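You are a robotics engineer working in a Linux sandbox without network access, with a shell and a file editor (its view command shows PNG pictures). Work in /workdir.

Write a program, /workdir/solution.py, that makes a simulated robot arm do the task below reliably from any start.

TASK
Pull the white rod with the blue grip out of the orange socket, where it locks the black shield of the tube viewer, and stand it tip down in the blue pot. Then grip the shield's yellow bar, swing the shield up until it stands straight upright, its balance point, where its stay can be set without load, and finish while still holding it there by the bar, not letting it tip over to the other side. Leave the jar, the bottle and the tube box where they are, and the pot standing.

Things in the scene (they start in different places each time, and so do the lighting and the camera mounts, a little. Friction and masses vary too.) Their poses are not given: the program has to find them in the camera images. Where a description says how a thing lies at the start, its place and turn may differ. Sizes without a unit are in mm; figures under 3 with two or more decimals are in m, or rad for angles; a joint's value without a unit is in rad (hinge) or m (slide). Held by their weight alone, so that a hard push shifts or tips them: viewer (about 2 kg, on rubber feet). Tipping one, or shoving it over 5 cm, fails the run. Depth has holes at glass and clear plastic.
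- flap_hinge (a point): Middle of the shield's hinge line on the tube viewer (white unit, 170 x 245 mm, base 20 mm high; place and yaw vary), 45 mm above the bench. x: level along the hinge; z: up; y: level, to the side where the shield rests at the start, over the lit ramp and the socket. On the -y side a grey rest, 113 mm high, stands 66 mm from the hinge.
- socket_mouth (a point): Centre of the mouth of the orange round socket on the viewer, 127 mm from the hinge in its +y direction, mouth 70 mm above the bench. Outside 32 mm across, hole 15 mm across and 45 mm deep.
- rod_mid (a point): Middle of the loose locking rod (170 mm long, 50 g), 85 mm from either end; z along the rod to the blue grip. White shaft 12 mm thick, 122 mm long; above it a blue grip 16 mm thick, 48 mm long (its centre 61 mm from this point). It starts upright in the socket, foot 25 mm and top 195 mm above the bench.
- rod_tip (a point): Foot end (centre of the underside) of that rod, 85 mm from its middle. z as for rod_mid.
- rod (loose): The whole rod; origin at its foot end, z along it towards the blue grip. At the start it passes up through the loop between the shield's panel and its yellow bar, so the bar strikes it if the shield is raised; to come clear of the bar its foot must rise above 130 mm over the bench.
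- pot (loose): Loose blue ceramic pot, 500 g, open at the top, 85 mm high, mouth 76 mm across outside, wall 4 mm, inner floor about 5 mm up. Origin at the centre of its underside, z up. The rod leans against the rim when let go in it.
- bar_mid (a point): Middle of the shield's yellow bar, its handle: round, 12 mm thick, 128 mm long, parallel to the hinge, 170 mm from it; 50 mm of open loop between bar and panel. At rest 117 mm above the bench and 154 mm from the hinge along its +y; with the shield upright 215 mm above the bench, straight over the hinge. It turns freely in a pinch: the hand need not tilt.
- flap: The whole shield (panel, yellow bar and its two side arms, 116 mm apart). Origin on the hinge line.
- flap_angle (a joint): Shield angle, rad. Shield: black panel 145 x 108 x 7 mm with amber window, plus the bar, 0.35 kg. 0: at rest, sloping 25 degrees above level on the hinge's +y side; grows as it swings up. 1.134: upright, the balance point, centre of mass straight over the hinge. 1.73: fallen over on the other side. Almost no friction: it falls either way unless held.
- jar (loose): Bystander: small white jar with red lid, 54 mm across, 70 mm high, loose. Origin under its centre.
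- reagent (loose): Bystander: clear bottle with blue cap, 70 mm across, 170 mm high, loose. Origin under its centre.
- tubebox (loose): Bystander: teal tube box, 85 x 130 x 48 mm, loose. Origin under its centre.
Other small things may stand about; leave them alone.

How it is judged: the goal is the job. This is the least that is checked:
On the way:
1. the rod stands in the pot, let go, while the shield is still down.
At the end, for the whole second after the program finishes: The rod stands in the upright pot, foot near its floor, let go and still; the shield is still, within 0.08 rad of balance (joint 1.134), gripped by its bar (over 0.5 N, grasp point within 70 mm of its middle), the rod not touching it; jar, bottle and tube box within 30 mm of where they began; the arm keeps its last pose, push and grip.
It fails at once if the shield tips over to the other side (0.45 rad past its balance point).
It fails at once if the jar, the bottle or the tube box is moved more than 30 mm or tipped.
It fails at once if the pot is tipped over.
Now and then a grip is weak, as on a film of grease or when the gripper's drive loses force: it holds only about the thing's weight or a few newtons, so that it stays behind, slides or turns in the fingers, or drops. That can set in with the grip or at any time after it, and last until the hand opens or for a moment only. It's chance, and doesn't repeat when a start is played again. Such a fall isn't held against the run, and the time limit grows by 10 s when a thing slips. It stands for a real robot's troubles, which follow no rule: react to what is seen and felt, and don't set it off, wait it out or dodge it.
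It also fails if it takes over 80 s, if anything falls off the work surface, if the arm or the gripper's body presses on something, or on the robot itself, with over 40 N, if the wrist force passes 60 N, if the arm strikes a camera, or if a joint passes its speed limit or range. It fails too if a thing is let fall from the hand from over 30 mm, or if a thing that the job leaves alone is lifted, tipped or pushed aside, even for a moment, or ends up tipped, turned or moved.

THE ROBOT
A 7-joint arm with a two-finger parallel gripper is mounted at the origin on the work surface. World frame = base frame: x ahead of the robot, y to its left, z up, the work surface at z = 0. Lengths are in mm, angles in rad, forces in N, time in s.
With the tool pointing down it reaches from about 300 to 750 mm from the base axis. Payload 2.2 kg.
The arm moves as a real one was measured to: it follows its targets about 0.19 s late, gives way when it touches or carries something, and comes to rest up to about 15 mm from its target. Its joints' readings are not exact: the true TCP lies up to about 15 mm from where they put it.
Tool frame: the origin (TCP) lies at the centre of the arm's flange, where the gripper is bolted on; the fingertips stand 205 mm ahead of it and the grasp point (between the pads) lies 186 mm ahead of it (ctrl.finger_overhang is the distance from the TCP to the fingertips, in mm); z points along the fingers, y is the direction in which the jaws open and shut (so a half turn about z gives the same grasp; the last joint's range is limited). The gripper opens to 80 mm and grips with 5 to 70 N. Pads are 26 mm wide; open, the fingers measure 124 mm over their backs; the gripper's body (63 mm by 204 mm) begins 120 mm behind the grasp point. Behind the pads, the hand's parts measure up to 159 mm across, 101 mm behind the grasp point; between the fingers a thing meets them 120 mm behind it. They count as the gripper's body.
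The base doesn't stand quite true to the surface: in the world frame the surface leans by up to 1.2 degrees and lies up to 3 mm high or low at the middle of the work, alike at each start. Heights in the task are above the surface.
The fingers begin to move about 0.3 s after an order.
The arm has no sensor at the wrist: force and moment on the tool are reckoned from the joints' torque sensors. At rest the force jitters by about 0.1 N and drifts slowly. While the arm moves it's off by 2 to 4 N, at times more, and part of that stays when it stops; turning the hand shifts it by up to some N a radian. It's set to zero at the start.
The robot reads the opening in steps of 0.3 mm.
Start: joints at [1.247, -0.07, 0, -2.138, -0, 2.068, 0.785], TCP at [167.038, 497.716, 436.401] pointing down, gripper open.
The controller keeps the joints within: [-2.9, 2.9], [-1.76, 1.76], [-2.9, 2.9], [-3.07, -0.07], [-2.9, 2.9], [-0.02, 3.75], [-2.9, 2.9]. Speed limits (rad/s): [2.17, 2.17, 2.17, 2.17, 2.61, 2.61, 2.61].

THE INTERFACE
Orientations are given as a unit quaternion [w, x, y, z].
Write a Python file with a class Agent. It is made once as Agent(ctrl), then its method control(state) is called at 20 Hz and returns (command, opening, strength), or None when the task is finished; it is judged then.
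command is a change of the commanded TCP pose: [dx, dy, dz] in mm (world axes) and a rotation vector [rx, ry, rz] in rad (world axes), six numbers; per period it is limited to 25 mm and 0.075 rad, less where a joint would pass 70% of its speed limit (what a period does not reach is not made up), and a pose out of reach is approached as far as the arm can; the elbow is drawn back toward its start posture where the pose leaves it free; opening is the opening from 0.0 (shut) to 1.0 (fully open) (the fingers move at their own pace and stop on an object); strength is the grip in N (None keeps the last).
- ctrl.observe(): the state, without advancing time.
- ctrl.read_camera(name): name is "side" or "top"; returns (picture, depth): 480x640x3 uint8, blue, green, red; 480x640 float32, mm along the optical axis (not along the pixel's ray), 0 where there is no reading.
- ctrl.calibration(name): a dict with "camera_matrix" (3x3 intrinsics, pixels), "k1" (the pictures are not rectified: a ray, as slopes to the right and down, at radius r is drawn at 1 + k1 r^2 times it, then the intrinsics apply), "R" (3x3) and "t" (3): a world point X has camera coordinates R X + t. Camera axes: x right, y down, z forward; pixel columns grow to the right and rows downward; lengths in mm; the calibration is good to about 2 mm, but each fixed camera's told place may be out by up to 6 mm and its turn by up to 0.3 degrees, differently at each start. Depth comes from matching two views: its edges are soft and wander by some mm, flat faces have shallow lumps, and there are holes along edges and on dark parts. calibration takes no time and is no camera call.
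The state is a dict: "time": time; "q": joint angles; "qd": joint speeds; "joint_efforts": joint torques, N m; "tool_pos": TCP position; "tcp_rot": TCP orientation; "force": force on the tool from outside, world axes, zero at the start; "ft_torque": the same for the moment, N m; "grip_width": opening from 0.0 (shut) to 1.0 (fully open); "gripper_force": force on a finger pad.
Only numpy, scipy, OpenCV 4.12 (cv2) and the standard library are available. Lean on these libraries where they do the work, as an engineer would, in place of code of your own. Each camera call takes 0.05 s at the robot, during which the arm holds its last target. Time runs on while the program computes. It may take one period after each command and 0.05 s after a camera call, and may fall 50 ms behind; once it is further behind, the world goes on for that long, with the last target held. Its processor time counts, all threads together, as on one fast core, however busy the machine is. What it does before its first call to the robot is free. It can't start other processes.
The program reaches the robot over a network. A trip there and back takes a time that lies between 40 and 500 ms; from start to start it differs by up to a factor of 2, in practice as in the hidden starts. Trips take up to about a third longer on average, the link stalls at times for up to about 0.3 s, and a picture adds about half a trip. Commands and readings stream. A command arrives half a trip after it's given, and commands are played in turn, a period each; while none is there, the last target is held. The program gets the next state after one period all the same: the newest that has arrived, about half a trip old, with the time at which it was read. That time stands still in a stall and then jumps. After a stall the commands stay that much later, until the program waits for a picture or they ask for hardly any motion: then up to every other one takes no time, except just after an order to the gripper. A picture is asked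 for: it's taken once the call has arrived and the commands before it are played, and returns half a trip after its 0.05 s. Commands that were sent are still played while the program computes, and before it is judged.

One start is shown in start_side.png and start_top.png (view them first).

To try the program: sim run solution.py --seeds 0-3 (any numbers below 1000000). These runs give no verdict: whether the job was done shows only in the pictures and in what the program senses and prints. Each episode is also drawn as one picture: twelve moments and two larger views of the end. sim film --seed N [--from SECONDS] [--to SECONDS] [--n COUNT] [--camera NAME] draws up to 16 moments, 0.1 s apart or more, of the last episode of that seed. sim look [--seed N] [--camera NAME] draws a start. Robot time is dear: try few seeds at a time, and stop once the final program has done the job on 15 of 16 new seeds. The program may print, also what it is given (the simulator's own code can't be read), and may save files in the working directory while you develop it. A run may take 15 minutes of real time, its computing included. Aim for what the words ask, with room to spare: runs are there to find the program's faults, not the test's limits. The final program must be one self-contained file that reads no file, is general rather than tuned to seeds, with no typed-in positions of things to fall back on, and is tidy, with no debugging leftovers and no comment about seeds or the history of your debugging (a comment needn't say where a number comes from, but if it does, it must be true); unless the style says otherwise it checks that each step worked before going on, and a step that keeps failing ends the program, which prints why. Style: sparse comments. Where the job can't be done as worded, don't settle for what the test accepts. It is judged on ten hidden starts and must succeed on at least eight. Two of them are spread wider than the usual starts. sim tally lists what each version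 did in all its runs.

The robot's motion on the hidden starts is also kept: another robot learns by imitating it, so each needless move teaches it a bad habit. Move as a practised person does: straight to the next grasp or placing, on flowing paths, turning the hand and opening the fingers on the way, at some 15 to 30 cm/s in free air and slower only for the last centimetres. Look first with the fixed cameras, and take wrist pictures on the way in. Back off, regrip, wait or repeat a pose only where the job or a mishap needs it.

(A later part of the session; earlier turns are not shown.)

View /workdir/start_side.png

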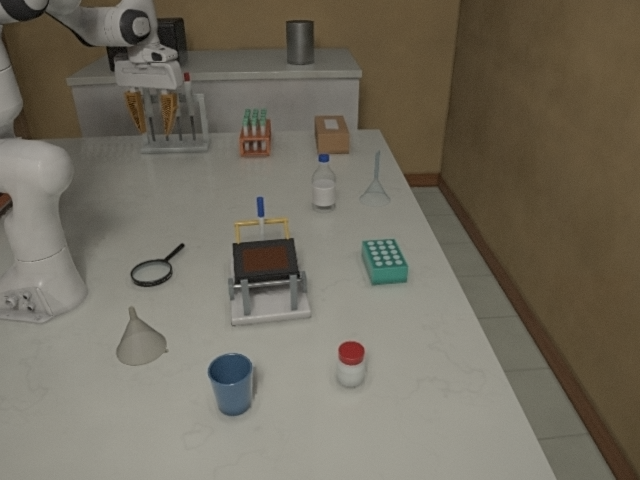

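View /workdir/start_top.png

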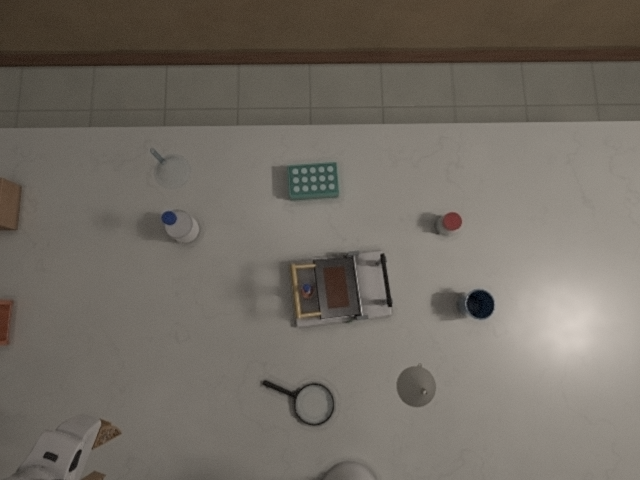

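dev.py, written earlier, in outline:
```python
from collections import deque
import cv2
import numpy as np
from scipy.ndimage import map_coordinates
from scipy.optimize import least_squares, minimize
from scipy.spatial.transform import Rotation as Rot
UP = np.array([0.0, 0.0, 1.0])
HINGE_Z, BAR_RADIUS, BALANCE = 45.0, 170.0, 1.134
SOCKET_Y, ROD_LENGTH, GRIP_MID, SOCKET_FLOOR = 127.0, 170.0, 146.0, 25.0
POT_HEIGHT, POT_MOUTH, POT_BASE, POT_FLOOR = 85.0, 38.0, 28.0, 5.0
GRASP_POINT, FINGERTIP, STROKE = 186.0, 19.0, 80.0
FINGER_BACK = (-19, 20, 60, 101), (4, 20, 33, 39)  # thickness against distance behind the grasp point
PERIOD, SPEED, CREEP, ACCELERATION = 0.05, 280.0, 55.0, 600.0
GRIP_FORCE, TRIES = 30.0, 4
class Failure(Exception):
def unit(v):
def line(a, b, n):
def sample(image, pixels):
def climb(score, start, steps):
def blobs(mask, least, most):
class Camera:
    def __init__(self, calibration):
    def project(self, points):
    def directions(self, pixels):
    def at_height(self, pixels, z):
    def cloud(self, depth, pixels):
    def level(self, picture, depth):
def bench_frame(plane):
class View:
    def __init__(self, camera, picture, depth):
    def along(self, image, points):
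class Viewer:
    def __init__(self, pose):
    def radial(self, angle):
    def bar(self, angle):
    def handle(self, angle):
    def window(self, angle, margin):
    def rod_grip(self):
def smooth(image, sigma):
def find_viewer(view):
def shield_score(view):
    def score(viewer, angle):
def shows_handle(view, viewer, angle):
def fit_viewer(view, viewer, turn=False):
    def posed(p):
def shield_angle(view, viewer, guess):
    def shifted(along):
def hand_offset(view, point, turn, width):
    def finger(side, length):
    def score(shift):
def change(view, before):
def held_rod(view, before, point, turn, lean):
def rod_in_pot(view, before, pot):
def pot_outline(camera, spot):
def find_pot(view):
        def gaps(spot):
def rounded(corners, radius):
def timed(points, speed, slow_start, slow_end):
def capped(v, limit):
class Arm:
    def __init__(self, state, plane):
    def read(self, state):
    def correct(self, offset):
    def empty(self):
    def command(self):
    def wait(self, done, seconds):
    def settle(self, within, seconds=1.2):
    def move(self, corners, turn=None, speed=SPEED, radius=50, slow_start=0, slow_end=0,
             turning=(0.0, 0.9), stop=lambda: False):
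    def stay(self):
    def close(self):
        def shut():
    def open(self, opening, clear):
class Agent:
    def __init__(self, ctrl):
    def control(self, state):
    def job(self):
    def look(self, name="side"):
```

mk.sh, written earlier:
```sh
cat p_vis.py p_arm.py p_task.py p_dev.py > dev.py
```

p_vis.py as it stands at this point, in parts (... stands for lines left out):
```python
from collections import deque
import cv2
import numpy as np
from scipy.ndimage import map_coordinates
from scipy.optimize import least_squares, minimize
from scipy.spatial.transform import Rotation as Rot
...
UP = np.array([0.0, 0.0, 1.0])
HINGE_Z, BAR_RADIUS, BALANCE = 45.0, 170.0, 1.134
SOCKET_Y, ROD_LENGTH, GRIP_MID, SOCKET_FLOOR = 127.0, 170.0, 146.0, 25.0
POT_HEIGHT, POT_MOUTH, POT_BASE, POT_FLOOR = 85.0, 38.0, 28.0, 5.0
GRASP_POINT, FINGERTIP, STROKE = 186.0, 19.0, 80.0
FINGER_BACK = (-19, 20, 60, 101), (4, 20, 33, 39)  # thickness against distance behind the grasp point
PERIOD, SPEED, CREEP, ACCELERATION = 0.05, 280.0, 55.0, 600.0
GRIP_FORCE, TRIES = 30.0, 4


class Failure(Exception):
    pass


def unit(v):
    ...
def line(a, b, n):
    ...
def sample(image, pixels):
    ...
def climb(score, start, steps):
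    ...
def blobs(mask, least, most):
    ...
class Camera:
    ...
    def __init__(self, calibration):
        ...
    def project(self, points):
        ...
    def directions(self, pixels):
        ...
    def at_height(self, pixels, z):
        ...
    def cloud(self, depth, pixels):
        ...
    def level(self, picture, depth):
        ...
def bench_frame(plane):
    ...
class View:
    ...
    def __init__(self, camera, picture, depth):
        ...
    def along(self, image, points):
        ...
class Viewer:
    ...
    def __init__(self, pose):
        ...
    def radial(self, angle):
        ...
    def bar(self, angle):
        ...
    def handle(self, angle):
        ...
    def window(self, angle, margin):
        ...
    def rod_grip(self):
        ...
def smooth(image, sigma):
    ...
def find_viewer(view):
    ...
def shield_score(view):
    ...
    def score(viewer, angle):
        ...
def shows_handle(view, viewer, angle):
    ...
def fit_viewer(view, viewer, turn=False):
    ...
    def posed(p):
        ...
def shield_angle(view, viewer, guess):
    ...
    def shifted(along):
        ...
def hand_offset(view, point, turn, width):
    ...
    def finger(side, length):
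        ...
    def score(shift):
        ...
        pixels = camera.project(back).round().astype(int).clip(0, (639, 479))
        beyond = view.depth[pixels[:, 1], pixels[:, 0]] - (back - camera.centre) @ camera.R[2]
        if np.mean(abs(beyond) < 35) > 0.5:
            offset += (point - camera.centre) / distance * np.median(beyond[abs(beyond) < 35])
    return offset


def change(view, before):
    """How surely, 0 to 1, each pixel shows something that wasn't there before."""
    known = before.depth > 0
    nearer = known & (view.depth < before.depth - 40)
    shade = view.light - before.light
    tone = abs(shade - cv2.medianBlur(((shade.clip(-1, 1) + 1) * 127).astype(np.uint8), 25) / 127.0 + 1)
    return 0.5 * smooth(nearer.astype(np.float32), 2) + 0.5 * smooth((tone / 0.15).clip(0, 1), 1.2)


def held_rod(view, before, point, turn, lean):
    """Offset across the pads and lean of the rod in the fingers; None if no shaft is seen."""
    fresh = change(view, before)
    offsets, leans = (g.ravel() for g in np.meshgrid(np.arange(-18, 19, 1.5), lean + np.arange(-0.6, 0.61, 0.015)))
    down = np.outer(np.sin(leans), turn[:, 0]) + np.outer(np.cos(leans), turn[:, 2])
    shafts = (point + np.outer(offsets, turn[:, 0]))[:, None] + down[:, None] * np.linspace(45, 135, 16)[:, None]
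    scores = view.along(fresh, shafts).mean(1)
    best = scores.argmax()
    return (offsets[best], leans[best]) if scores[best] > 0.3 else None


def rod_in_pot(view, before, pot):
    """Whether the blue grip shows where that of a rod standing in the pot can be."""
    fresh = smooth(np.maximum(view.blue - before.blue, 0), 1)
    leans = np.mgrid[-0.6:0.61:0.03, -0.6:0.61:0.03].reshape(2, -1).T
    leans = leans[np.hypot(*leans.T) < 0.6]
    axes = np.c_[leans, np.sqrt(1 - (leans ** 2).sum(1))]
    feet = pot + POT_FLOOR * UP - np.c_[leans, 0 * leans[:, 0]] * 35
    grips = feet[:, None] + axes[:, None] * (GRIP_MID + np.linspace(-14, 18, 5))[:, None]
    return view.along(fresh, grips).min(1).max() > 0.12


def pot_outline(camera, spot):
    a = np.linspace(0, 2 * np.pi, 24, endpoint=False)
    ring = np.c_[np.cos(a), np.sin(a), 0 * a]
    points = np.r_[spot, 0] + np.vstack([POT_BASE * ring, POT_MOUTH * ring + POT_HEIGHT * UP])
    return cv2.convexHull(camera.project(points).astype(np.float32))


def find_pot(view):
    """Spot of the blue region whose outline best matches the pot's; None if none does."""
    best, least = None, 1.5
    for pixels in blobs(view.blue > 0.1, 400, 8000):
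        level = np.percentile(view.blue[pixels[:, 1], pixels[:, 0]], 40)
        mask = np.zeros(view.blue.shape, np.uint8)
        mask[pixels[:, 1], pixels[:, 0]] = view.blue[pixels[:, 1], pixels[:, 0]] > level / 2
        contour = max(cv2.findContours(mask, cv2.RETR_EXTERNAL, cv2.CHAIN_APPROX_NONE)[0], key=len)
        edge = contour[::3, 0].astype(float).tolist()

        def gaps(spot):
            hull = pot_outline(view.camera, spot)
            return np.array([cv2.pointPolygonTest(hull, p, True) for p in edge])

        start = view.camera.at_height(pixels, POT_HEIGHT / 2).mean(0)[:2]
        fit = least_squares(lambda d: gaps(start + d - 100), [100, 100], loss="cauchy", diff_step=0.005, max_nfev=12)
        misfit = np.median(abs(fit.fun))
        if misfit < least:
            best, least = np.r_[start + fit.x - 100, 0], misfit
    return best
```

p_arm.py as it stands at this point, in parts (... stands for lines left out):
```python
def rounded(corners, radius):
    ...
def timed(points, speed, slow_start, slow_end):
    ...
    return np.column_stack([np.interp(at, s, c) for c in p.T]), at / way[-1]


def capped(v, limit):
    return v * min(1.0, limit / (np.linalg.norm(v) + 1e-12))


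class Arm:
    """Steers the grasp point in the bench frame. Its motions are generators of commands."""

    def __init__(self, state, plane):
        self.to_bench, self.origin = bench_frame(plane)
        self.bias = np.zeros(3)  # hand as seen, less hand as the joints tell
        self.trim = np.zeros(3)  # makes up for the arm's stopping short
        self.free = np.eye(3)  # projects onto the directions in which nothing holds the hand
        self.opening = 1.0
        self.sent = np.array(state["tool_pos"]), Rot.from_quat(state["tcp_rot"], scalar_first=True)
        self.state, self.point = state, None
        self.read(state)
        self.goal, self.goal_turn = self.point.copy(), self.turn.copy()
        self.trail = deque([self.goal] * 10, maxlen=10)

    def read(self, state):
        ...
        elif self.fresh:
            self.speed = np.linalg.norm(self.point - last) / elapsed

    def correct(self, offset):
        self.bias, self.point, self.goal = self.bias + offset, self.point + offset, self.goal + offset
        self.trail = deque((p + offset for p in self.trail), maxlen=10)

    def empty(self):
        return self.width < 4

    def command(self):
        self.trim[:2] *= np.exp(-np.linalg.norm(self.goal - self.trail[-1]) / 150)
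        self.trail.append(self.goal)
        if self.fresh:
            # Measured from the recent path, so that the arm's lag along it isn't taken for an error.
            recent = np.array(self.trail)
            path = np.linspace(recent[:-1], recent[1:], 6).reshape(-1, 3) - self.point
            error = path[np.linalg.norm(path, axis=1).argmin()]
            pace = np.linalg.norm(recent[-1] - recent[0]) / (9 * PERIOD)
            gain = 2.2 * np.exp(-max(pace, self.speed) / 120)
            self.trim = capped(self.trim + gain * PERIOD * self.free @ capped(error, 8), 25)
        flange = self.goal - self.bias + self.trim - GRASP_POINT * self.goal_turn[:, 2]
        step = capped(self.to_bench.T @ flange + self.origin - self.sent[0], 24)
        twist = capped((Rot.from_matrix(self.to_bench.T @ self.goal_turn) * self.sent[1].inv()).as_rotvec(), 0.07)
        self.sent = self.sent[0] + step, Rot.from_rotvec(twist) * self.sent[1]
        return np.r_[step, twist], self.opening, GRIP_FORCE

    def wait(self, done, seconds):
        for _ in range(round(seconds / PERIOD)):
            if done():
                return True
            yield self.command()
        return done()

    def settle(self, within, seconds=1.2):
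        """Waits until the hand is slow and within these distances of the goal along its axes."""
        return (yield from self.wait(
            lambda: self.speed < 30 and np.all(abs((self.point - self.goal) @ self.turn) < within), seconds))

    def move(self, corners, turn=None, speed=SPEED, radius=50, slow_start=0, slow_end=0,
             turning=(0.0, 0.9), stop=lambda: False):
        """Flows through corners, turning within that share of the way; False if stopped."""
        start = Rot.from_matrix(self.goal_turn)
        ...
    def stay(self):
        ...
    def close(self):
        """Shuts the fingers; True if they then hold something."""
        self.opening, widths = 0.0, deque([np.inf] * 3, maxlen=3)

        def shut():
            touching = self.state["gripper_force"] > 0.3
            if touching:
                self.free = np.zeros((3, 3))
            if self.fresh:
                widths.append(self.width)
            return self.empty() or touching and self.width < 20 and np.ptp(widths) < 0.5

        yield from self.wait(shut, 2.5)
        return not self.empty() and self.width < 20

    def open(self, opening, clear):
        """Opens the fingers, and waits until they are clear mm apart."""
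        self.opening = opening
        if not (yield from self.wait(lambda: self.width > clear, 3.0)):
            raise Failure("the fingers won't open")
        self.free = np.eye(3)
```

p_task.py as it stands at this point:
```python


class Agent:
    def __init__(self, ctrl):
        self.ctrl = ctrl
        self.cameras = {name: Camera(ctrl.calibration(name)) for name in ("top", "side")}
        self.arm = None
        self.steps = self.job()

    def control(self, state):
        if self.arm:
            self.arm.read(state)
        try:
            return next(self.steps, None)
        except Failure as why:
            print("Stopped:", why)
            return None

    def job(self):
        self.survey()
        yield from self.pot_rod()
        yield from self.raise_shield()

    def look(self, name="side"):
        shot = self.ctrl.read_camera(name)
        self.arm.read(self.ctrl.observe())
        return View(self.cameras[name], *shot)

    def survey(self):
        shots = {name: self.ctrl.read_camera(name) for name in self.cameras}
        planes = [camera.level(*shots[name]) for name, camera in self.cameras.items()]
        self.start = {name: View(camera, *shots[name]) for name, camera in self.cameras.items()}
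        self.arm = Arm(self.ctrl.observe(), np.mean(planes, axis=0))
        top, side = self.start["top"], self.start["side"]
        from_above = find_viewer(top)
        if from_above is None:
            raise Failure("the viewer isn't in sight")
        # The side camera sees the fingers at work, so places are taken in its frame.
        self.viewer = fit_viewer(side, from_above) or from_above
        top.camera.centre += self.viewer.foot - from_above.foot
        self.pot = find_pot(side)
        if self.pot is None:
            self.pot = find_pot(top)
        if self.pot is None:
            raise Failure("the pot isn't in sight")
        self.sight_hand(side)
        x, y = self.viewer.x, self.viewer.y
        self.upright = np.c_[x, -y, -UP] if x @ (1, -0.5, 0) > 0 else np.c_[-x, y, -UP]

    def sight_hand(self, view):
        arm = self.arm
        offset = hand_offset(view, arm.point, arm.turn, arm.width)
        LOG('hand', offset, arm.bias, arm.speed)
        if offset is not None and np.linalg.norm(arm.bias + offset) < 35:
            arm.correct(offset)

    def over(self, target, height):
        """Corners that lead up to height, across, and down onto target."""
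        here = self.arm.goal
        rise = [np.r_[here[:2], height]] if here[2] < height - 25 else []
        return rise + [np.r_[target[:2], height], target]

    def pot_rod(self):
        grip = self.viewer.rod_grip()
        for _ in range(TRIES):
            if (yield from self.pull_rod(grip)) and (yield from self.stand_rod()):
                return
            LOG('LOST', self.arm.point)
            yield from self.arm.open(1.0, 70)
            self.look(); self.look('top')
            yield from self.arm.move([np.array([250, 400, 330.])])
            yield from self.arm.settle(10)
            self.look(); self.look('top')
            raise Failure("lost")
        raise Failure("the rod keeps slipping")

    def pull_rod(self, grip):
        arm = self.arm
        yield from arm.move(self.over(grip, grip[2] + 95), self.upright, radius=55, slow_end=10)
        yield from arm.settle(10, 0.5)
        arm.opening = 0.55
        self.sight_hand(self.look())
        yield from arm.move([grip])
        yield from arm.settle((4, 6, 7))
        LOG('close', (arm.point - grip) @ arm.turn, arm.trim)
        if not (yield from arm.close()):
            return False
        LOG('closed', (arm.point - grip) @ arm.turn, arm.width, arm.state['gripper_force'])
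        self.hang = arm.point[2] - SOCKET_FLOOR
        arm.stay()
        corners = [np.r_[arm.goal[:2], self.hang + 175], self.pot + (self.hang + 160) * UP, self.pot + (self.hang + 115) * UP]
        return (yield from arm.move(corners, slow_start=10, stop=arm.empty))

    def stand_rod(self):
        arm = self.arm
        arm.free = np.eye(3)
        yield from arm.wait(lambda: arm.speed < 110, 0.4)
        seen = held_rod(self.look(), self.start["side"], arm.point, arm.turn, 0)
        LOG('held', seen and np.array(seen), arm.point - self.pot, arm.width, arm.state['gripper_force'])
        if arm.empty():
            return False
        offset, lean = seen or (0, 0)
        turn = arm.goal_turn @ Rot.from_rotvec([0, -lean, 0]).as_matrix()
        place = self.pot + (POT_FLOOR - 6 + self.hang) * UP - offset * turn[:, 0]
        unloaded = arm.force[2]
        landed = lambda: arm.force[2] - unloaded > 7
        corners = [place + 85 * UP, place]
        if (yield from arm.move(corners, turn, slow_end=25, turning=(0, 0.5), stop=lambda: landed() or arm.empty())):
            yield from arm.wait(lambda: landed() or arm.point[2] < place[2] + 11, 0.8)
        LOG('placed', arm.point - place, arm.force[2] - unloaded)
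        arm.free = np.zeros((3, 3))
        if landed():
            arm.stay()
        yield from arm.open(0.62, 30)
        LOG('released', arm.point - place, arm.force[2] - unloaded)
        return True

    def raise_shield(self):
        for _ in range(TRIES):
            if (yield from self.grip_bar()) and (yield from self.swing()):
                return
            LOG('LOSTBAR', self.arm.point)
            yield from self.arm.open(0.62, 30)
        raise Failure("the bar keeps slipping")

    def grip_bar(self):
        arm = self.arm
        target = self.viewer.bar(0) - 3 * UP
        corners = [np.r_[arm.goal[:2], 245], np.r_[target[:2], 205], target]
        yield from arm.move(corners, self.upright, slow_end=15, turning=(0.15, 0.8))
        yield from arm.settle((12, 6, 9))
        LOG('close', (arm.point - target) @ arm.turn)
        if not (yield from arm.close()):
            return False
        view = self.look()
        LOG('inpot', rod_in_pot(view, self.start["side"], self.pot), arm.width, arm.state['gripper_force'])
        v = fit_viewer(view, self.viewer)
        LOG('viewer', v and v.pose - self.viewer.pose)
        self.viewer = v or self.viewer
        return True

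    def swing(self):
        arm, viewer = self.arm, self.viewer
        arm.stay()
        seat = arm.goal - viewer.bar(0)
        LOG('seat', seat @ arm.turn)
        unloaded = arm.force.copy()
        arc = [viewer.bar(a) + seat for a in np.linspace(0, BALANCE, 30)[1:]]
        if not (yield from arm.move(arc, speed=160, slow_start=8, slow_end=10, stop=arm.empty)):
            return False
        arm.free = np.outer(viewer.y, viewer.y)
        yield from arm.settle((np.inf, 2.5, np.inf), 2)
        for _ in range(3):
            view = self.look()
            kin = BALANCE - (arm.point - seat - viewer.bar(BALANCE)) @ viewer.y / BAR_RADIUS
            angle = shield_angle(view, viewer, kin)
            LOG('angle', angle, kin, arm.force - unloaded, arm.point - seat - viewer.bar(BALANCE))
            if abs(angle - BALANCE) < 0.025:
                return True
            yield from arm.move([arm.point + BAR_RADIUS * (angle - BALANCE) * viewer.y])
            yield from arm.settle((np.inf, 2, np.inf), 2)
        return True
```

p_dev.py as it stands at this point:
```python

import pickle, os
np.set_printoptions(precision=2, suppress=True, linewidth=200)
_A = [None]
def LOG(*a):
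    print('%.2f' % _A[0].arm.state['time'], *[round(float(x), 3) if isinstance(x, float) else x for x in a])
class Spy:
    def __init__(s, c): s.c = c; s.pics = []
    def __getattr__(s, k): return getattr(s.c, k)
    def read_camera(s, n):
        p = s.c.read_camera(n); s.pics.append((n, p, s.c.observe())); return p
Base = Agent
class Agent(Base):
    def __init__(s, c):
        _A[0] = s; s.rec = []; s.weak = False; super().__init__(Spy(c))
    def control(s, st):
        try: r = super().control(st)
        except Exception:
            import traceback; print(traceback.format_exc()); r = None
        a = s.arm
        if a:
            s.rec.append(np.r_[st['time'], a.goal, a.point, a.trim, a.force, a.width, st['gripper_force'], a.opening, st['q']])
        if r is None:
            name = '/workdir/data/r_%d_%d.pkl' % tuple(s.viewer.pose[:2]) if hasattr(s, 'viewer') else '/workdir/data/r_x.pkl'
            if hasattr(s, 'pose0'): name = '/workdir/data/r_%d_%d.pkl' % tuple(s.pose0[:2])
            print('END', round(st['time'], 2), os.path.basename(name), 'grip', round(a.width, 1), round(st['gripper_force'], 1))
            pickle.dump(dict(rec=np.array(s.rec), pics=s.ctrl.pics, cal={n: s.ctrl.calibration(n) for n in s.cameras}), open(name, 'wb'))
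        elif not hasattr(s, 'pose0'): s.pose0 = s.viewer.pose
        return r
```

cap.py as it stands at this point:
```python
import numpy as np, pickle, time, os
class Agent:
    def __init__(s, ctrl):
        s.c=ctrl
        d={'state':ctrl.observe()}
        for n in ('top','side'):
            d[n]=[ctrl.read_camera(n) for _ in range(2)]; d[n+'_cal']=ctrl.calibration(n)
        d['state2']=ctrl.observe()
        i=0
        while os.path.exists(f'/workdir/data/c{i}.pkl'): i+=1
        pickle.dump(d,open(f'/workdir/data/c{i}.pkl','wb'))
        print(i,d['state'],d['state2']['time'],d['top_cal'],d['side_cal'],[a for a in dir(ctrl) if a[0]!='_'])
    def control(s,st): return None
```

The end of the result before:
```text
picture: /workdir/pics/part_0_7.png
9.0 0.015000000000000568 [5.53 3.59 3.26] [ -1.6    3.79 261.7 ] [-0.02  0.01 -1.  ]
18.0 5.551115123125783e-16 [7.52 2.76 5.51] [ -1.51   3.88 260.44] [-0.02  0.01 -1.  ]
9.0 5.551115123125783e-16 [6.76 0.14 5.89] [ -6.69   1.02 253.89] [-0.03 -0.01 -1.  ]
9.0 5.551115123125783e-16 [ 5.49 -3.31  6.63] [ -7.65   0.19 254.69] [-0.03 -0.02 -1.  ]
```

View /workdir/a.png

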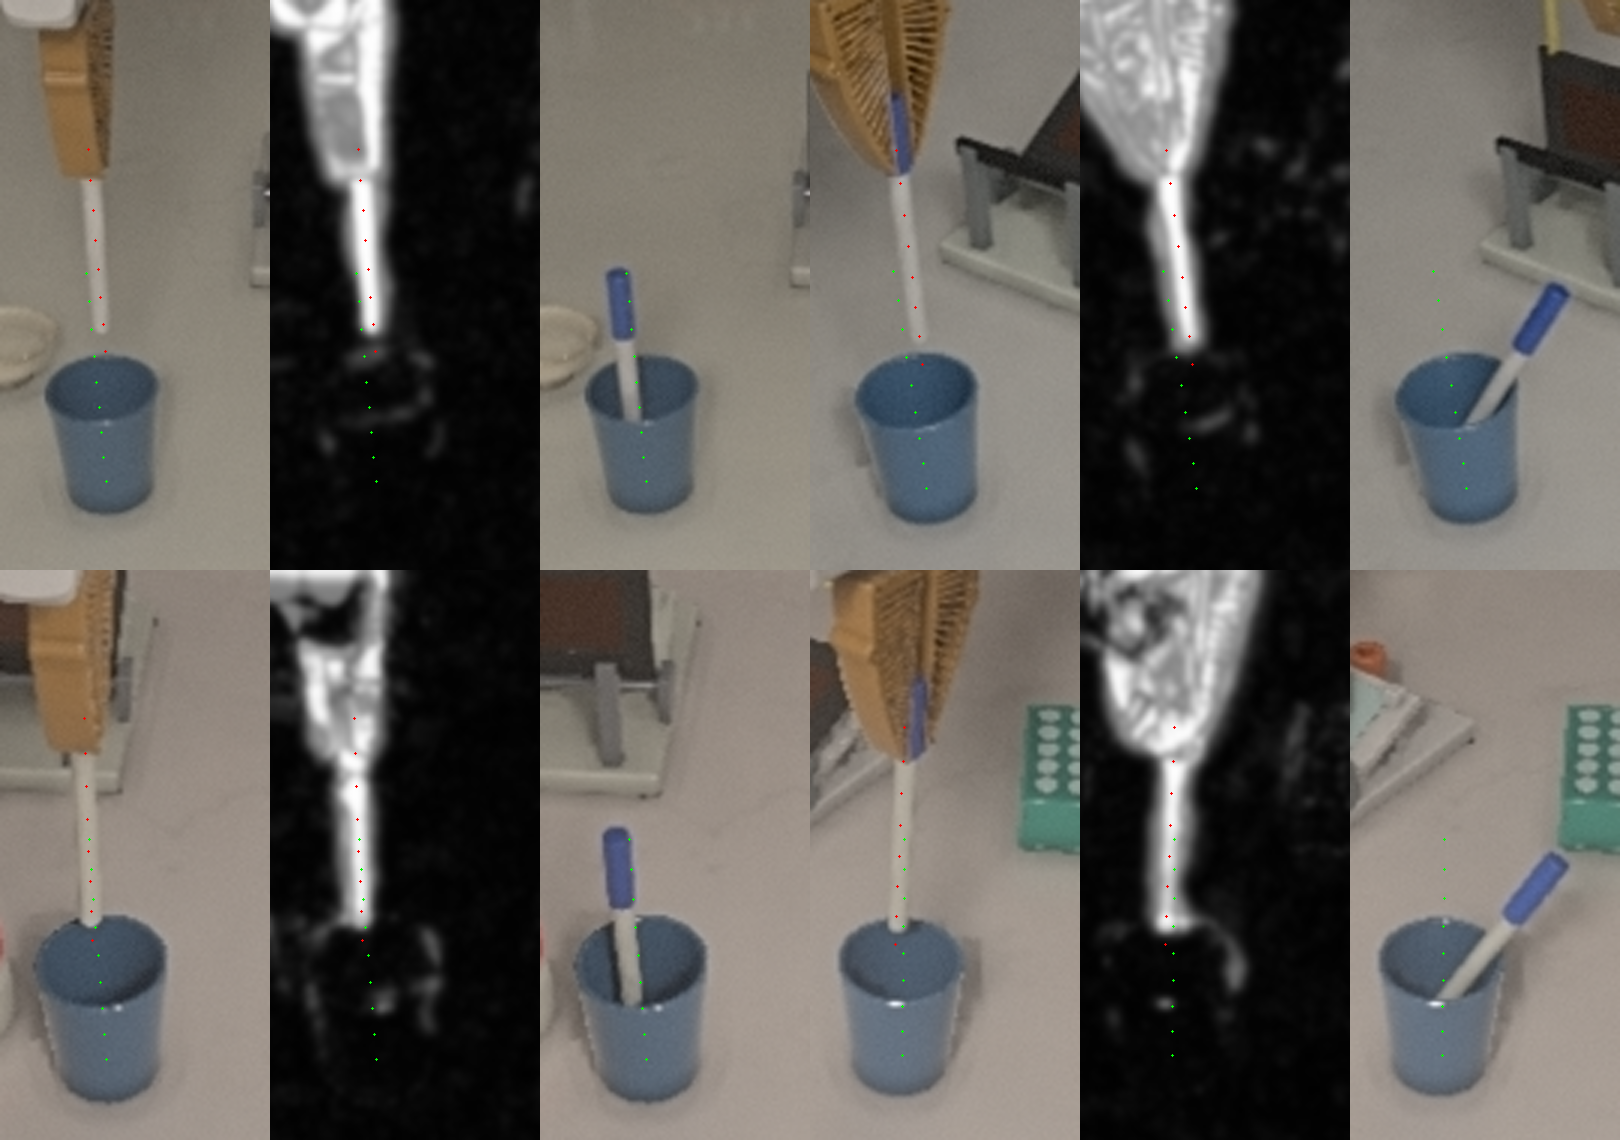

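```bash
cd /workdir; python3 - <<'E'
s=open('p_vis.py').read()
a=s.index("def change(");b=s.index("def pot_outline")
s=s[:a]+'''def change(view, before):
    """How surely, 0 to 1, each pixel shows something thin that wasn't there before."""
    nearer = (before.depth > 0) * ((before.depth - view.depth - 5) / 12).clip(0, 1)
    shade = ((view.light - before.light).clip(-1, 1) * 127 + 127).astype(np.uint8)
    tone = cv2.absdiff(shade, cv2.medianBlur(shade, 25)).astype(np.float32) / 20
    return 0.5 * smooth(nearer, 2) + 0.5 * smooth(tone.clip(0, 1), 1.2)


def held_rod(view, before, pinch, axis, jaws):
    """The held rod's sideways shift, and its turn in the fingers, from where it should be."""
    sideways = unit(np.cross(pinch - view.camera.centre, UP))
    shifts, leans = (g.ravel() for g in np.mgrid[-24:25:1.5, -0.6:0.61:0.015])
    axes = Rot.from_rotvec(np.outer(leans, jaws)).apply(axis)
    shafts = (pinch + np.outer(shifts, sideways))[:, None] - axes[:, None] * np.linspace(35, 125, 16)[:, None]
    scores = view.along(change(view, before), shafts).mean(1) - 0.3 * leans ** 2
    best = scores.argmax()
    if scores[best] < 0.3:
        return np.zeros(3), np.eye(3)
    return shifts[best] * sideways, Rot.from_rotvec(leans[best] * jaws).as_matrix()


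def rod_in_socket(view, viewer):
    """Middle of the blue grip if the rod stands in the socket, else None."""
    sideways = unit(np.cross(viewer.rod_grip() - view.camera.centre, UP))
    grips = viewer.rod_grip() + line(-12 * sideways, 12 * sideways, 17)
    blue = view.along(view.blue, grips[:, None] + line(-18 * UP, 18 * UP, 5))
    best = blue.mean(1).argmax()
    return grips[best] if blue[best].min() > 0.15 else None


def rod_in_pot(view, before, pot):
    """Whether the shaft crosses the pot's mouth and the grip shows above it."""
    mouth = pot + POT_HEIGHT * UP + np.mgrid[-24:25:2, -24:25:2, 0:1].reshape(3, -1).T
    covered = view.along(view.blue, mouth) < 0.4 * view.along(before.blue, mouth)
    leans = np.mgrid[-0.6:0.61:0.03, -0.6:0.61:0.03, 0:1].reshape(3, -1).T
    leans = leans[np.linalg.norm(leans, axis=1) < 0.62]
    axes = leans + np.outer(np.sqrt(1 - (leans ** 2).sum(1)), UP)
    feet = pot + POT_FLOOR * UP - 35 * leans
    grips = feet[:, None] + axes[:, None] * (GRIP_MID + np.linspace(-14, 18, 5))[:, None]
    lost = np.minimum(view.blue - before.blue, 0)
    return covered.mean() > 0.04 and view.along(smooth(view.blue + lost, 1), grips).min(1).max() > 0.12


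def find_rod(views, befores, viewer):
    """Foot and axis of a fallen rod, from the top and side views; None if it isn't seen."""
    maps = []
    for view, before in zip(views, befores):
        old = before.blue.copy()
        ends = before.camera.project(viewer.rod_grip() + np.outer((-24, 24), UP)).round().astype(int)
        cv2.line(old, *ends.tolist(), 0, 14)
        blue = smooth(np.maximum(view.blue - cv2.dilate(old, np.ones((3, 3))), 0), 1)
        maps.append((blue, change(view, before)))
    top = views[0]
    ranges = np.where(top.depth > 0, top.depth, np.nan)
    on_grip, on_shaft = np.linspace(-21, 21, 7)[:, None], np.linspace(-140, -34, 12)[:, None]

    def axis(p):
        azimuth, rise = p[..., 3], p[..., 4]
        return np.stack([np.cos(azimuth) * np.cos(rise), np.sin(azimuth) * np.cos(rise), np.sin(rise)], -1)

    def score(p):
        grip, shaft = (p[..., None, :3] + axis(p)[..., None, :] * s for s in (on_grip, on_shaft))
        total = sum(2 * view.along(blue, grip).mean(-1) + view.along(fresh, shaft).mean(-1)
                    for view, (blue, fresh) in zip(views, maps))
        rod = np.concatenate([grip, shaft], -2)
        gap = top.along(ranges, rod) - (rod - top.camera.centre) @ top.camera.R[2] + 4
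        total -= 0.5 * np.nan_to_num(np.minimum(abs(gap) / 40, 1), nan=0.4).mean(-1)
        return total - 0.1 * np.maximum(6 - rod[..., 2].min(-1), 0)

    best, most = None, 0.5
    for pixels in sorted(blobs(maps[0][0] > 0.08, 15, 500), key=len)[-3:]:
        z, azimuth, rise = np.mgrid[8:210:10, 0:2 * np.pi:0.09, -0.9:1.57:0.15].reshape(3, -1)
        middle = top.camera.at_height(pixels.mean(0).round().astype(int)[None], z[:, None])
        guesses = np.c_[middle, azimuth, rise][z - GRIP_MID * np.sin(rise) > -5]
        p, value = climb(score, guesses[score(guesses).argmax()], np.array([2, 2, 5, 0.05, 0.08]))
        LOG('rodfit', p, value)
        if value > most:
            best, most = (p[:3] - GRIP_MID * axis(p), axis(p)), value
    return best


def obstacles(views, viewer, pot):
    """Points on what stands on the bench, the rod left out; clear things count as tall."""
    points = [view.camera.cloud(view.depth, np.argwhere(view.depth[::2, ::2] > 0)[:, ::-1] * 2) for view in views]
    top = views[0]
    holes = cv2.morphologyEx((top.depth == 0).astype(np.uint8), cv2.MORPH_OPEN, np.ones((7, 7)))
    clear = np.argwhere(holes[::3, ::3])[:, ::-1] * 3
    spot = top.camera.at_height(clear, 70)
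    clear = clear[(np.linalg.norm(spot - viewer.bar(0) / 2 - viewer.hinge / 2, axis=1) > 90)
                  & (np.linalg.norm((spot - pot)[:, :2], axis=1) > 50)]
    points = np.vstack(points + [top.camera.at_height(clear, z) for z in range(20, 171, 25)])
    rod = np.linalg.norm((points - viewer.rod_grip())[:, :2], axis=1) < np.where(points[:, 2] > 130, 60, 20)
    points = points[(points[:, 2] > 14) & (points[:, 2] < 200) & ~(rod & (points[:, 2] > 75))]
    return np.unique((points / 6).round(), axis=0) * 6


'''+s[b:]
s=s.replace('''    lost = np.minimum(view.blue - before.blue, 0)
    return covered.mean() > 0.04 and view.along(smooth(view.blue + lost, 1), grips).min(1).max() > 0.12''','''    return covered.mean() > 0.04 and view.along(smooth(view.blue, 1), grips).min(1).max() > 0.12''')
s=s.replace('''GRIP_FORCE, TRIES = 30.0, 4
''','''GRIP_FORCE, TRIES = 30.0, 4
JOINT_RANGE = np.array([[-2.9, -1.76, -2.9, -3.07, -2.9, -0.02, -2.9], [2.9, 1.76, 2.9, -0.07, 2.9, 3.75, 2.9]])
# Modified Denavit-Hartenberg a, d, alpha (quarter turns); the last d reaches the flange.
LINKS = (0, 333, 0), (0, 0, -1), (0, 316, 1), (82.5, 0, 1), (-82.5, 384, -1), (0, 0, 1), (88, 107, 1)
''')
open('p_vis.py','w').write(s)

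s=open('p_arm.py').read()
s=s.replace('''class Arm:''','''def kinematics(q):
    """Flange positions, hand rotations and Jacobians (m, rad) for rows of joint angles."""
    turn, at, axes, origins = np.tile(np.eye(3), (len(q), 1, 1)), np.zeros((len(q), 3)), [], []
    for (a, d, alpha), angle in zip(LINKS, (q - (0, 0, 0, 0, 0, 0, np.pi / 4)).T):
        turn = turn @ Rot.from_rotvec([alpha * np.pi / 2, 0, 0]).as_matrix()
        at = at + a * turn[:, :, 0] + d * turn[:, :, 2]
        turn = turn @ Rot.from_rotvec(np.outer(angle, UP)).as_matrix()
        axes.append(turn[:, :, 2])
        origins.append(at)
    axes, origins = np.stack(axes, 1), np.stack(origins, 1)
    jacobian = np.concatenate([np.cross(axes, at[:, None] - origins) / 1000, axes], 2)
    return at, turn, jacobian.transpose(0, 2, 1)


def crowding(points, places, turns, width):
    """For each hand pose, how much of the points and the bench is in the hand or its way in."""
    costs = []
    points = points[np.linalg.norm(points - places.mean(0), axis=1) < 380]
    body = np.array([(x, y, z) for x in (-45, 45) for y, z in ((-102, -120), (102, -120), (0, -330))])
    tips = np.array([(x, y, FINGERTIP) for x in (-13, 13) for y in (-width / 2, width / 2)])
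    for place, turn in zip(places, turns):
        x, y, z = ((points - place) @ turn).T
        finger = np.minimum(np.minimum(16 - abs(x), FINGERTIP - z), width / 2 + 3 + np.interp(-z, *FINGER_BACK) - abs(y))
        hand = np.minimum(np.minimum(np.where(z < -170, 75, 42) - abs(x), 110 - abs(y)), -100 - z)
        sunk = max(0, -2 - (place + tips @ turn.T)[:, 2].min()) + max(0, 50 - (place + body @ turn.T)[:, 2].min())
        costs.append(np.maximum(finger, hand).clip(0, 10).sum() / 15 + sunk)
    return np.array(costs)


def rod_grasps(foot, axis):
    """Ways to pinch a rod from above: pinched points, grasp points, hand rotations and costs."""
    level = unit(np.cross(UP, axis) + (1e-6, 0, 0))
    grasps = []
    for roll, slant, (reach, off_grip), bite in product(
            np.radians(np.arange(0, 360, 15)), np.radians((0, 20, 40, 55, 70, 85)),
            ((GRIP_MID, 0), (130, 0.3), (160, 0.5), (112, 0.8)), (8, 25)):
        jaws = np.cos(roll) * level + np.sin(roll) * np.cross(axis, level)
        toward = np.cross(axis, jaws)
        ahead = np.sin(slant) * toward - np.cos(slant) * axis
        if ahead[2] < -0.75 and abs(jaws[2]) < 0.3:
            short = max(0, FINGERTIP * np.sin(slant) + 13 * np.cos(slant) - bite)
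            pinch = foot + reach * axis
            cost = off_grip + short / 20 + 2 * abs(jaws[2]) + 0.7 * slant ** 2 + 3 * (1 + ahead[2])
            grasps += [(pinch, pinch - short * toward, np.c_[np.cross(y, ahead), y, ahead], cost) for y in (jaws, -jaws)]
    return [np.array(column) for column in zip(*grasps)]


def erecting(axis):
    """The least rotation that stands axis upright."""
    return Rot.align_vectors([UP], [axis])[0]


class Arm:''')
s=s.replace("        self.state, self.point = state, None\n","        self.state, self.point, self.posture = state, None, np.array(state[\"q\"])\n")
s=s.replace('''    def empty(self):
        return self.width < 4
''','''    def empty(self):
        return self.width < 3

    def pushed(self, limit):
        """A test of whether the force has changed by more than limit from what it is now."""
        unloaded = self.force
        return lambda: np.linalg.norm(self.force - unloaded) > limit

    def rehearse(self, points, turns, q=None):
        """End joints and cost of straight moves to these poses; infinite where out of reach."""
        q = np.array(np.broadcast_to(self.state["q"] if q is None else q, (len(turns), 7)))
        first, (at, turn, _) = q.copy(), kinematics(q)
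        start, start_turn = at + GRASP_POINT * turn[:, :, 2], Rot.from_matrix(turn)
        end = (points - self.bias) @ self.to_bench + self.origin
        twist = (Rot.from_matrix(self.to_bench.T @ turns) * start_turn.inv()).as_rotvec()
        margin = np.full(len(q), np.inf)
        for u in np.r_[np.linspace(0, 1, 21)[1:], 1, 1]:
            want = Rot.from_rotvec(u * twist) * start_turn
            flange = start + u * (end - start) - want.apply(GRASP_POINT * UP)
            at, turn, jacobian = kinematics(q)
            error = np.c_[(flange - at) / 1000, (want * Rot.from_matrix(turn).inv()).as_rotvec()]
            pull = 0.2 * (self.posture - q)
            error_left = error[:, :, None] - jacobian @ pull[:, :, None]
            gram = jacobian @ jacobian.transpose(0, 2, 1) + 1e-5 * np.eye(6)
            step = pull + (jacobian.transpose(0, 2, 1) @ np.linalg.solve(gram, error_left))[:, :, 0]
            q += step.clip(-0.5, 0.5)
            slack = np.minimum(q - JOINT_RANGE[0], JOINT_RANGE[1] - q).min(1)
            margin = np.minimum.reduce([margin, slack, -0.35 - q[:, 3], 0.5 - abs(step).max(1)])
        cost = 0.25 * np.linalg.norm(q - first, axis=1) + 6 * np.maximum(0.3 - margin, 0)
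        return q, np.where((margin > 0.05) & (np.linalg.norm(error, axis=1) < 0.01), cost, np.inf)
''')
s=s.replace("[np.inf] * 3, maxlen=3","[-1, -2, -3], maxlen=3")
s=s.replace('''        yield from self.wait(shut, 2.5)
        return not self.empty() and self.width < 20
''','''        yield from self.wait(shut, 2.5)
        firm = yield from self.wait(lambda: self.empty() or self.state["gripper_force"] > GRIP_FORCE / 3, 0.2)
        return firm and not self.empty() and self.width < 20
''').replace("True if they then hold something.","True if they then hold something thin firmly.")
open('p_arm.py','w').write(s)
E
sed -i '1a from itertools import product' p_vis.py
cat > p_task.py <<'E'


class Agent:
    def __init__(self, ctrl):
        self.ctrl = ctrl
        self.cameras = Camera(ctrl.calibration("top")), Camera(ctrl.calibration("side"))
        self.arm = None
        self.steps = self.job()

    def control(self, state):
        if self.arm:
            self.arm.read(state)
        try:
            return next(self.steps, None)
        except Failure as why:
            print("Stopped:", why)
            return None

    def job(self):
        self.survey()
        view = yield from self.pot_rod()
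        yield from self.raise_shield(view)

    def look(self, name="side"):
        shot = self.ctrl.read_camera(name)
        self.arm.read(self.ctrl.observe())
        return View(self.cameras[name == "side"], *shot)

    def survey(self):
        shots = self.ctrl.read_camera("top"), self.ctrl.read_camera("side")
        planes = [camera.level(*shot) for camera, shot in zip(self.cameras, shots)]
        self.top, self.side = (View(camera, *shot) for camera, shot in zip(self.cameras, shots))
        self.arm = Arm(self.ctrl.observe(), np.mean(planes, axis=0))
        self.home = self.arm.point.copy()
        from_above = find_viewer(self.top)
        if from_above is None:
            raise Failure("the viewer with its rod isn't in sight")
        # The side camera sees the fingers at work, so places are taken in its frame.
        self.viewer = fit_viewer(self.side, from_above) or from_above
        self.top.camera.centre += self.viewer.foot - from_above.foot
        self.pot = find_pot(self.side)
        if self.pot is None:
            self.pot = find_pot(self.top)
        if self.pot is None:
            raise Failure("the pot isn't in sight")
        self.sight_hand(self.side)

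    def sight_hand(self, view):
        arm = self.arm
        offset = hand_offset(view, arm.point, arm.turn, arm.width)
        LOG('hand', offset, arm.bias, arm.speed)
        if offset is not None and np.linalg.norm(arm.bias + offset) < 35:
            arm.correct(offset)

    def square(self, point):
        """The handier way to point the hand down at point with its jaws across the bar."""
        x, y = self.viewer.x, self.viewer.y
        turns = np.array([np.c_[x, -y, -UP], np.c_[-x, y, -UP]])
        return turns[self.arm.rehearse(point, turns)[1].argmin()]

    def over(self, target, height):
        """Corners that lead up to height, across, and down onto target."""
        here = self.arm.goal
        far = np.linalg.norm((target - here)[:2]) > 15
        rise = [np.r_[here[:2], height]] if far and here[2] < height - 30 else []
        return rise + [np.r_[target[:2], height]] * int(far) + [target]

    def pot_rod(self):
        """Stands the rod in the pot and goes on to the bar; returns the view that confirms it."""
        fetch = self.pull_rod(self.viewer.rod_grip())
        for tries_left in reversed(range(TRIES)):
            if fetch is None or (yield from fetch) and (yield from self.stand_rod()):
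                view = yield from self.reach_bar()
                LOG('inpot', rod_in_pot(view, self.side, self.pot))
                if rod_in_pot(view, self.side, self.pot):
                    return view
            if tries_left:
                fetch = yield from self.find_lost_rod()
        raise Failure("the rod can't be got into the pot")

    def pull_rod(self, grip):
        arm = self.arm
        arm.opening = 1.0
        yield from arm.move(self.over(grip, grip[2] + 95), self.square(grip), radius=55, slow_end=10)
        yield from arm.settle(10, 0.5)
        arm.opening = 0.55
        self.sight_hand(self.look())
        yield from arm.move([grip])
        yield from arm.settle((4, 6, 7))
        LOG('close', (arm.point - grip) @ arm.turn, arm.trim)
        if not (yield from arm.grip()):
            return False
        LOG('closed', (arm.point - grip) @ arm.turn, arm.width, arm.state['gripper_force'])
        self.pinch, self.axis, self.hang = np.zeros(3), -UP, arm.point[2] - SOCKET_FLOOR
        return (yield from self.carry([np.r_[arm.goal[:2], self.hang + 175]], arm.goal_turn, 160))

    def carry(self, lift, turn, height):
        """Takes the rod by way of lift to above the pot, its foot coming in at height."""
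        arm = self.arm
        hold = self.pot + self.hang * UP - turn @ self.pinch
        corners = lift + [hold + height * UP, hold + (POT_HEIGHT + 30) * UP]
        snagged = arm.pushed(25)
        self.carrying = True
        done = yield from arm.move(corners, turn, slow_start=10, turning=(0.3, 0.8), stop=lambda: arm.empty() or snagged())
        if not done and not arm.empty():
            arm.stay()
            yield from arm.move([arm.point - 10 * unit(lift[0] - arm.point)])
        return done

    def stand_rod(self):
        arm = self.arm
        arm.free = np.eye(3)
        yield from arm.wait(lambda: arm.speed < 110, 0.4)
        view = self.look()
        if arm.empty():
            return False
        shift, slip = held_rod(view, self.side, arm.point + arm.turn @ self.pinch, arm.turn @ self.axis, arm.turn[:, 1])
        LOG('held', shift, Rot.from_matrix(slip).as_rotvec(), arm.point - self.pot, arm.width, arm.state['gripper_force'])
        turn = slip.T @ arm.goal_turn
        place = self.pot + (POT_FLOOR - 6 + self.hang) * UP - turn @ self.pinch - shift
        unloaded = arm.force[2]

        def landed():
            return arm.force[2] - unloaded > 7

        if (yield from arm.move([place + 95 * UP, place], turn, radius=15, slow_end=25, turning=(0, 0.3),
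                                stop=lambda: landed() or arm.empty())):
            yield from arm.wait(lambda: landed() or arm.point[2] < place[2] + 11, 0.8)
        LOG('placed', arm.point - place, arm.force[2] - unloaded)
        if landed():
            arm.stay()
            if arm.point[2] > place[2] + 55 and not arm.empty():
                return (yield from self.clear_rim())
        arm.free = np.zeros((3, 3))
        yield from arm.open(BAR_OPENING, 30)
        LOG('released', arm.point - place, arm.force[2] - unloaded)
        return True

    def clear_rim(self):
        """The rod met the pot's rim: lifts it and aims again."""
        self.rim_hits += 1
        if self.rim_hits >= TRIES:
            raise Failure("the rod keeps meeting the pot's rim")
        yield from self.arm.move([self.arm.point + 35 * UP])
        return (yield from self.stand_rod())

    def withdraw(self, height):
        """Corners that draw the fingers back along themselves and up to height."""
        arm = self.arm
        back = arm.goal - 45 * arm.goal_turn[:, 2]
        return [back] * int(arm.goal_turn[2, 2] > -0.97) + [np.r_[back[:2], max(height, back[2])]]

    def find_lost_rod(self):
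        """Returns the motion that fetches the rod from where it now is; None if it fell into the pot."""
        arm = self.arm
        LOG('LOST', arm.point, arm.width)
        yield from arm.open(1.0, 45)
        for retreat in (False, True):
            if retreat:
                lookout = np.r_[self.home[:2], 300]
                yield from arm.move(self.withdraw(290) + [lookout], self.square(lookout), turning=(0.2, 1))
                yield from arm.settle(25, 0.5)
            side = self.look()
            grip = rod_in_socket(side, self.viewer)
            if grip is not None:
                return self.pull_rod(grip)
            if rod_in_pot(side, self.side, self.pot):
                return None
        pot = find_pot(side)
        if pot is not None:
            self.pot = pot
        last = None
        for _ in range(8):
            rod = find_rod((self.look("top"), side), (self.top, self.side), self.viewer)
            if rod and last and np.linalg.norm(rod[0] + GRIP_MID * rod[1] - last[0] - GRIP_MID * last[1]) < 3:
                return self.pick_up_rod(*rod)
            last, side = rod, self.look()
        raise Failure("the fallen rod isn't seen at rest")

    def plan_pick_up(self, foot, axis):
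        """The best grasp of a fallen rod, and the hand's rotation that then stands it over the pot."""
        arm, things = self.arm, obstacles((self.top, self.side), self.viewer, self.pot)
        pinches, places, turns, cost = rod_grasps(foot, axis)
        cost += crowding(things, places, turns, BAR_OPENING * STROKE)
        few = cost.argsort()[:60]
        q, effort = arm.rehearse(places[few], turns[few])
        cost[few] += effort
        keep = cost[few].argsort()[:16]
        spins = (Rot.from_rotvec(np.outer(np.radians(np.arange(0, 360, 30)), UP)) * erecting(axis)).as_matrix()
        grasp, q = np.repeat(few[keep], len(spins)), np.repeat(q[keep], len(spins), axis=0)
        spins = np.tile(spins, (len(keep), 1, 1))
        ends = spins @ turns[grasp]
        holds = self.pot + POT_FLOOR * UP + (spins @ (places[grasp] - foot)[:, :, None])[:, :, 0]
        q, lifting = arm.rehearse(np.c_[places[grasp, :2], np.full(len(q), 330)], turns[grasp], q)
        q, turning = arm.rehearse(holds + 185 * UP, ends, q)
        lowering = arm.rehearse(holds, ends, q)[1]
        hidden = abs(ends[:, :, 0] @ self.side.camera.R[2])
        total = cost[grasp] + lifting + turning + lowering + crowding(things, holds, ends, BAR_OPENING * STROKE) + hidden
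        best = total.argmin()
        LOG('plan', total[best], cost[grasp[best]], places[grasp[best]], turns[grasp[best]][:, 2], ends[best][:, 2], crowding(things, places[grasp[best]][None], turns[grasp[best]][None], 45))
        if total[best] > 40:
            raise Failure("the fallen rod lies where the hand can't take it")
        return pinches[grasp[best]], places[grasp[best]], turns[grasp[best]], ends[best]

    def pick_up_rod(self, foot, axis):
        arm = self.arm
        LOG('rod', foot, axis)
        pinch, place, turn, end = self.plan_pick_up(foot, axis)
        near = place - 35 * turn[:, 2]
        arm.opening = BAR_OPENING
        yield from arm.move([np.r_[(place - 110 * turn[:, 2])[:2], 290], place - 110 * turn[:, 2], near], turn, turning=(0, 0.7))
        yield from arm.settle(4)
        bias = arm.bias
        self.sight_hand(self.look())
        touched = arm.pushed(8)
        if (yield from arm.move([near, place], speed=CREEP, radius=10, stop=touched)):
            yield from arm.wait(lambda: touched() or abs(arm.point[2] - place[2]) < 1.5, 1.2)
        LOG('at rod', (arm.point - place) @ turn, touched())
        if touched():
            arm.stay()
        held = yield from arm.grip()
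        LOG('picked', held, arm.width, (arm.point - place) @ turn)
        self.pinch, self.axis, self.hang = (pinch - arm.point) @ arm.turn * (1, 0, 1), axis @ turn, (pinch - foot) @ axis
        arm.correct(bias - arm.bias)
        out = arm.goal + 60 * (axis if axis[2] > 0.7 else UP)
        return held and (yield from self.carry([out, np.r_[out[:2], 330]], end, 185))

    def reach_bar(self):
        """Sets the open fingers around the bar and starts to close them; returns a view taken there."""
        arm = self.arm
        target = self.viewer.bar(0) - 3 * UP
        arm.opening = BAR_OPENING
        corners = self.over(target, 205)
        if np.linalg.norm((arm.goal - target)[:2]) > 180:
            corners = self.withdraw(245) + corners[-2:]
        yield from arm.move(corners, self.square(target), slow_end=15, turning=(0.2, 0.8))
        yield from arm.settle((12, 6, 9))
        LOG('close', (arm.point - target) @ arm.turn)
        arm.opening = 0.0
        yield arm.command()
        return self.look()

    def raise_shield(self, view):
        arm = self.arm
        for tries_left in reversed(range(TRIES)):
            seen = fit_viewer(view, self.viewer)
            LOG('viewer', seen and seen.pose - self.viewer.pose)
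            self.viewer = seen or self.viewer
            unloaded = arm.force[2]
            if (yield from arm.grip()) and (yield from self.swing(unloaded)):
                return
            LOG('LOSTBAR', arm.point, arm.width)
            if tries_left:
                yield from arm.open(BAR_OPENING, 30)
                seen = fit_viewer(self.look(), self.viewer)
                if seen is None:
                    raise Failure("the shield isn't back at rest")
                self.viewer = seen
                view = yield from self.reach_bar()
        raise Failure("the bar keeps slipping")

    def swing(self, unloaded):
        arm, viewer = self.arm, self.viewer
        seat = arm.goal - viewer.bar(0)
        LOG('seat', seat @ arm.turn, arm.width)
        arc = [viewer.bar(a) + seat for a in np.linspace(0, BALANCE, 30)]

        def lost():
            # The hinge sets the bar's height, so the hand gives way up and down.
            load = arm.force[2] - unloaded
            arm.trim[2] += 2 * PERIOD * (load - np.clip(load, -7, 7))
            return arm.empty()

        if not (yield from arm.move(arc[1:], speed=160, slow_start=8, slow_end=10, stop=lost)):
            return False
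        arm.free = np.outer(viewer.y, viewer.y)
        arm.trim -= STICTION * viewer.y
        for _ in range(TRIES):
            yield from arm.wait(lambda: lost() or arm.speed < 8 and abs((arm.point - arm.goal) @ viewer.y) < 2.5, 2.5)
            if arm.empty():
                return False
            view = self.look()
            felt = BALANCE - (arm.point - arc[-1]) @ viewer.y / BAR_RADIUS
            angle = shield_angle(view, viewer, felt)
            LOG('angle', angle, felt, arm.force[2] - unloaded, arm.point - arc[-1])
            if angle is None or arm.state["gripper_force"] < 1:
                yield from arm.move(arc[-2::-1], speed=160, slow_end=10, stop=lost)
                return False
            if abs(angle - BALANCE) < 0.03:
                return True
            yield from arm.move([arm.goal + (BAR_RADIUS * (angle - BALANCE) + (arm.point - arm.goal) @ viewer.y) * viewer.y])
        raise Failure("the shield won't come to its balance point")
E
python3 - <<'E'
s=open('/workdir/p_task.py').read()
s=s.replace("        self.arm = None\n","        self.arm, self.rim_hits = None, 0\n").replace("        self.carrying = True\n","")
open('/workdir/p_task.py','w').write(s)
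s=open('/workdir/p_vis.py').read()
s=s.replace("GRIP_FORCE, TRIES = 30.0, 4","GRIP_FORCE, BAR_OPENING, TRIES = 30.0, 0.56, 4\nSTICTION = 4.0  # about how far short of its target the arm comes to rest")
open('/workdir/p_vis.py','w').write(s)
s=open('/workdir/p_arm.py').read()
s=s.replace('''    def open(self''','''    def grip(self):
        """Closes on something, a second time if the grip feels weak, and stays there."""
        held = yield from self.close()
        if not held and not self.empty() and self.width < 20:
            yield from self.open(0.45, 30)
            held = yield from self.close()
        self.stay()
        return held

    def open(self''')
open('/workdir/p_arm.py','w').write(s)
s=open('/workdir/p_dev.py').read()
s=s.replace("for n in s.cameras","for n in ('top','side')")
s=s.replace("        a = s.arm\n","""        a = s.arm
        if r is not None and DROP and not s.weak:
            held = st['gripper_force'] > 10
            if held and not hasattr(s, 'p0'): s.p0 = a.point.copy(); s.u = np.random.default_rng(int(s.viewer.pose[0])).uniform(*DROP)
            if hasattr(s, 'p0') and DROPIF(s, a) and not hasattr(s, 'n'): s.n = 0; LOG('INJECT', s.u)
            if hasattr(s, 'n'):
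                s.n += 1; r = (r[0], 0.3, r[2]); s.weak = s.n >= 9
""")
s+="DROP = None\n"
open('/workdir/p_dev.py','w').write(s)
E
sh mk.sh; python3 - <<'E'
import pickle,time
from dev import *
d=pickle.load(open('data/r_612_167.pkl','rb'))
sts=[p[2] for p in d['pics']]
at,turn,J=kinematics(np.array([s['q'] for s in sts]))
for s,a,t in zip(sts,at,turn): print(a-s['tool_pos'],(Rot.from_matrix(t)*Rot.from_quat(s['tcp_rot'],scalar_first=True).inv()).as_rotvec())
A=Arm(sts[0],np.zeros(3));B=Arm(sts[2],np.zeros(3));t=time.time()
print(A.rehearse(B.point,np.array([B.turn,B.turn*[-1,-1,1]])),sts[2]['q'],time.time()-t)
for f in 'r_612_167 r_598_-19 r_551_-3 r_517_53 r_433_29 r_530_63 r_499_-31 r_469_17'.split():
    d=pickle.load(open(f'data/{f}.pkl','rb'));cam=Camera(d['cal']['side']);cam.level(*d['pics'][1][1]);V=[View(cam,*p[1]) for p in d['pics'][1:]];pot=find_pot(V[0])
    ct=Camera(d['cal']['top']);ct.level(*d['pics'][0][1]);v=fit_viewer(V[0],find_viewer(View(ct,*d['pics'][0][1])))
    print([bool(rod_in_pot(x,V[0],pot)) for x in V],[None if (g:=rod_in_socket(x,v)) is None else g-v.rod_grip() for x in V])
E
```

```text
[ 0. -0. -0.] [0. 0. 0.]
[ 0. -0.  0.] [0. 0. 0.]
[0. 0. 0.] [0. 0. 0.]
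[-0. -0.  0.] [0. 0. 0.]
[-0.  0.  0.] [-0.  0.  0.]
[ 0. -0.  0.] [0. 0. 0.]
(array([[ 0.73,  0.56, -0.36, -1.5 ,  0.17,  2.01,  1.16],
       [ 0.45,  0.53,  0.01, -1.51, -0.03,  2.02, -1.86]]), array([0.29, 0.73])) [ 0.61  0.54 -0.2  -1.51  0.08  2.02  1.21] 0.00775909423828125
[False, False, False, True, True] [array([0., 0., 0.]), None, None, None, None]
[False, False, False, True, True] [array([0., 0., 0.]), None, None, None, None]
[False, False, False, True, True] [array([0., 0., 0.]), None, None, None, None]
[False, False, False, True, True] [array([0., 0., 0.]), array([0., 0., 0.]), None, None, None]
[False, False, False, True, True] [array([0., 0., 0.]), None, None, None, None]
[False, False, False, True, True] [array([-1.5 , -0.07,  0.  ]), None, None, None, None]
[False, False, False, True, True] [array([0., 0., 0.]), None, None, None, None]
[False, False, False, True, True] [array([0., 0., 0.]), array([0., 0., 0.]), None, None, None]
```

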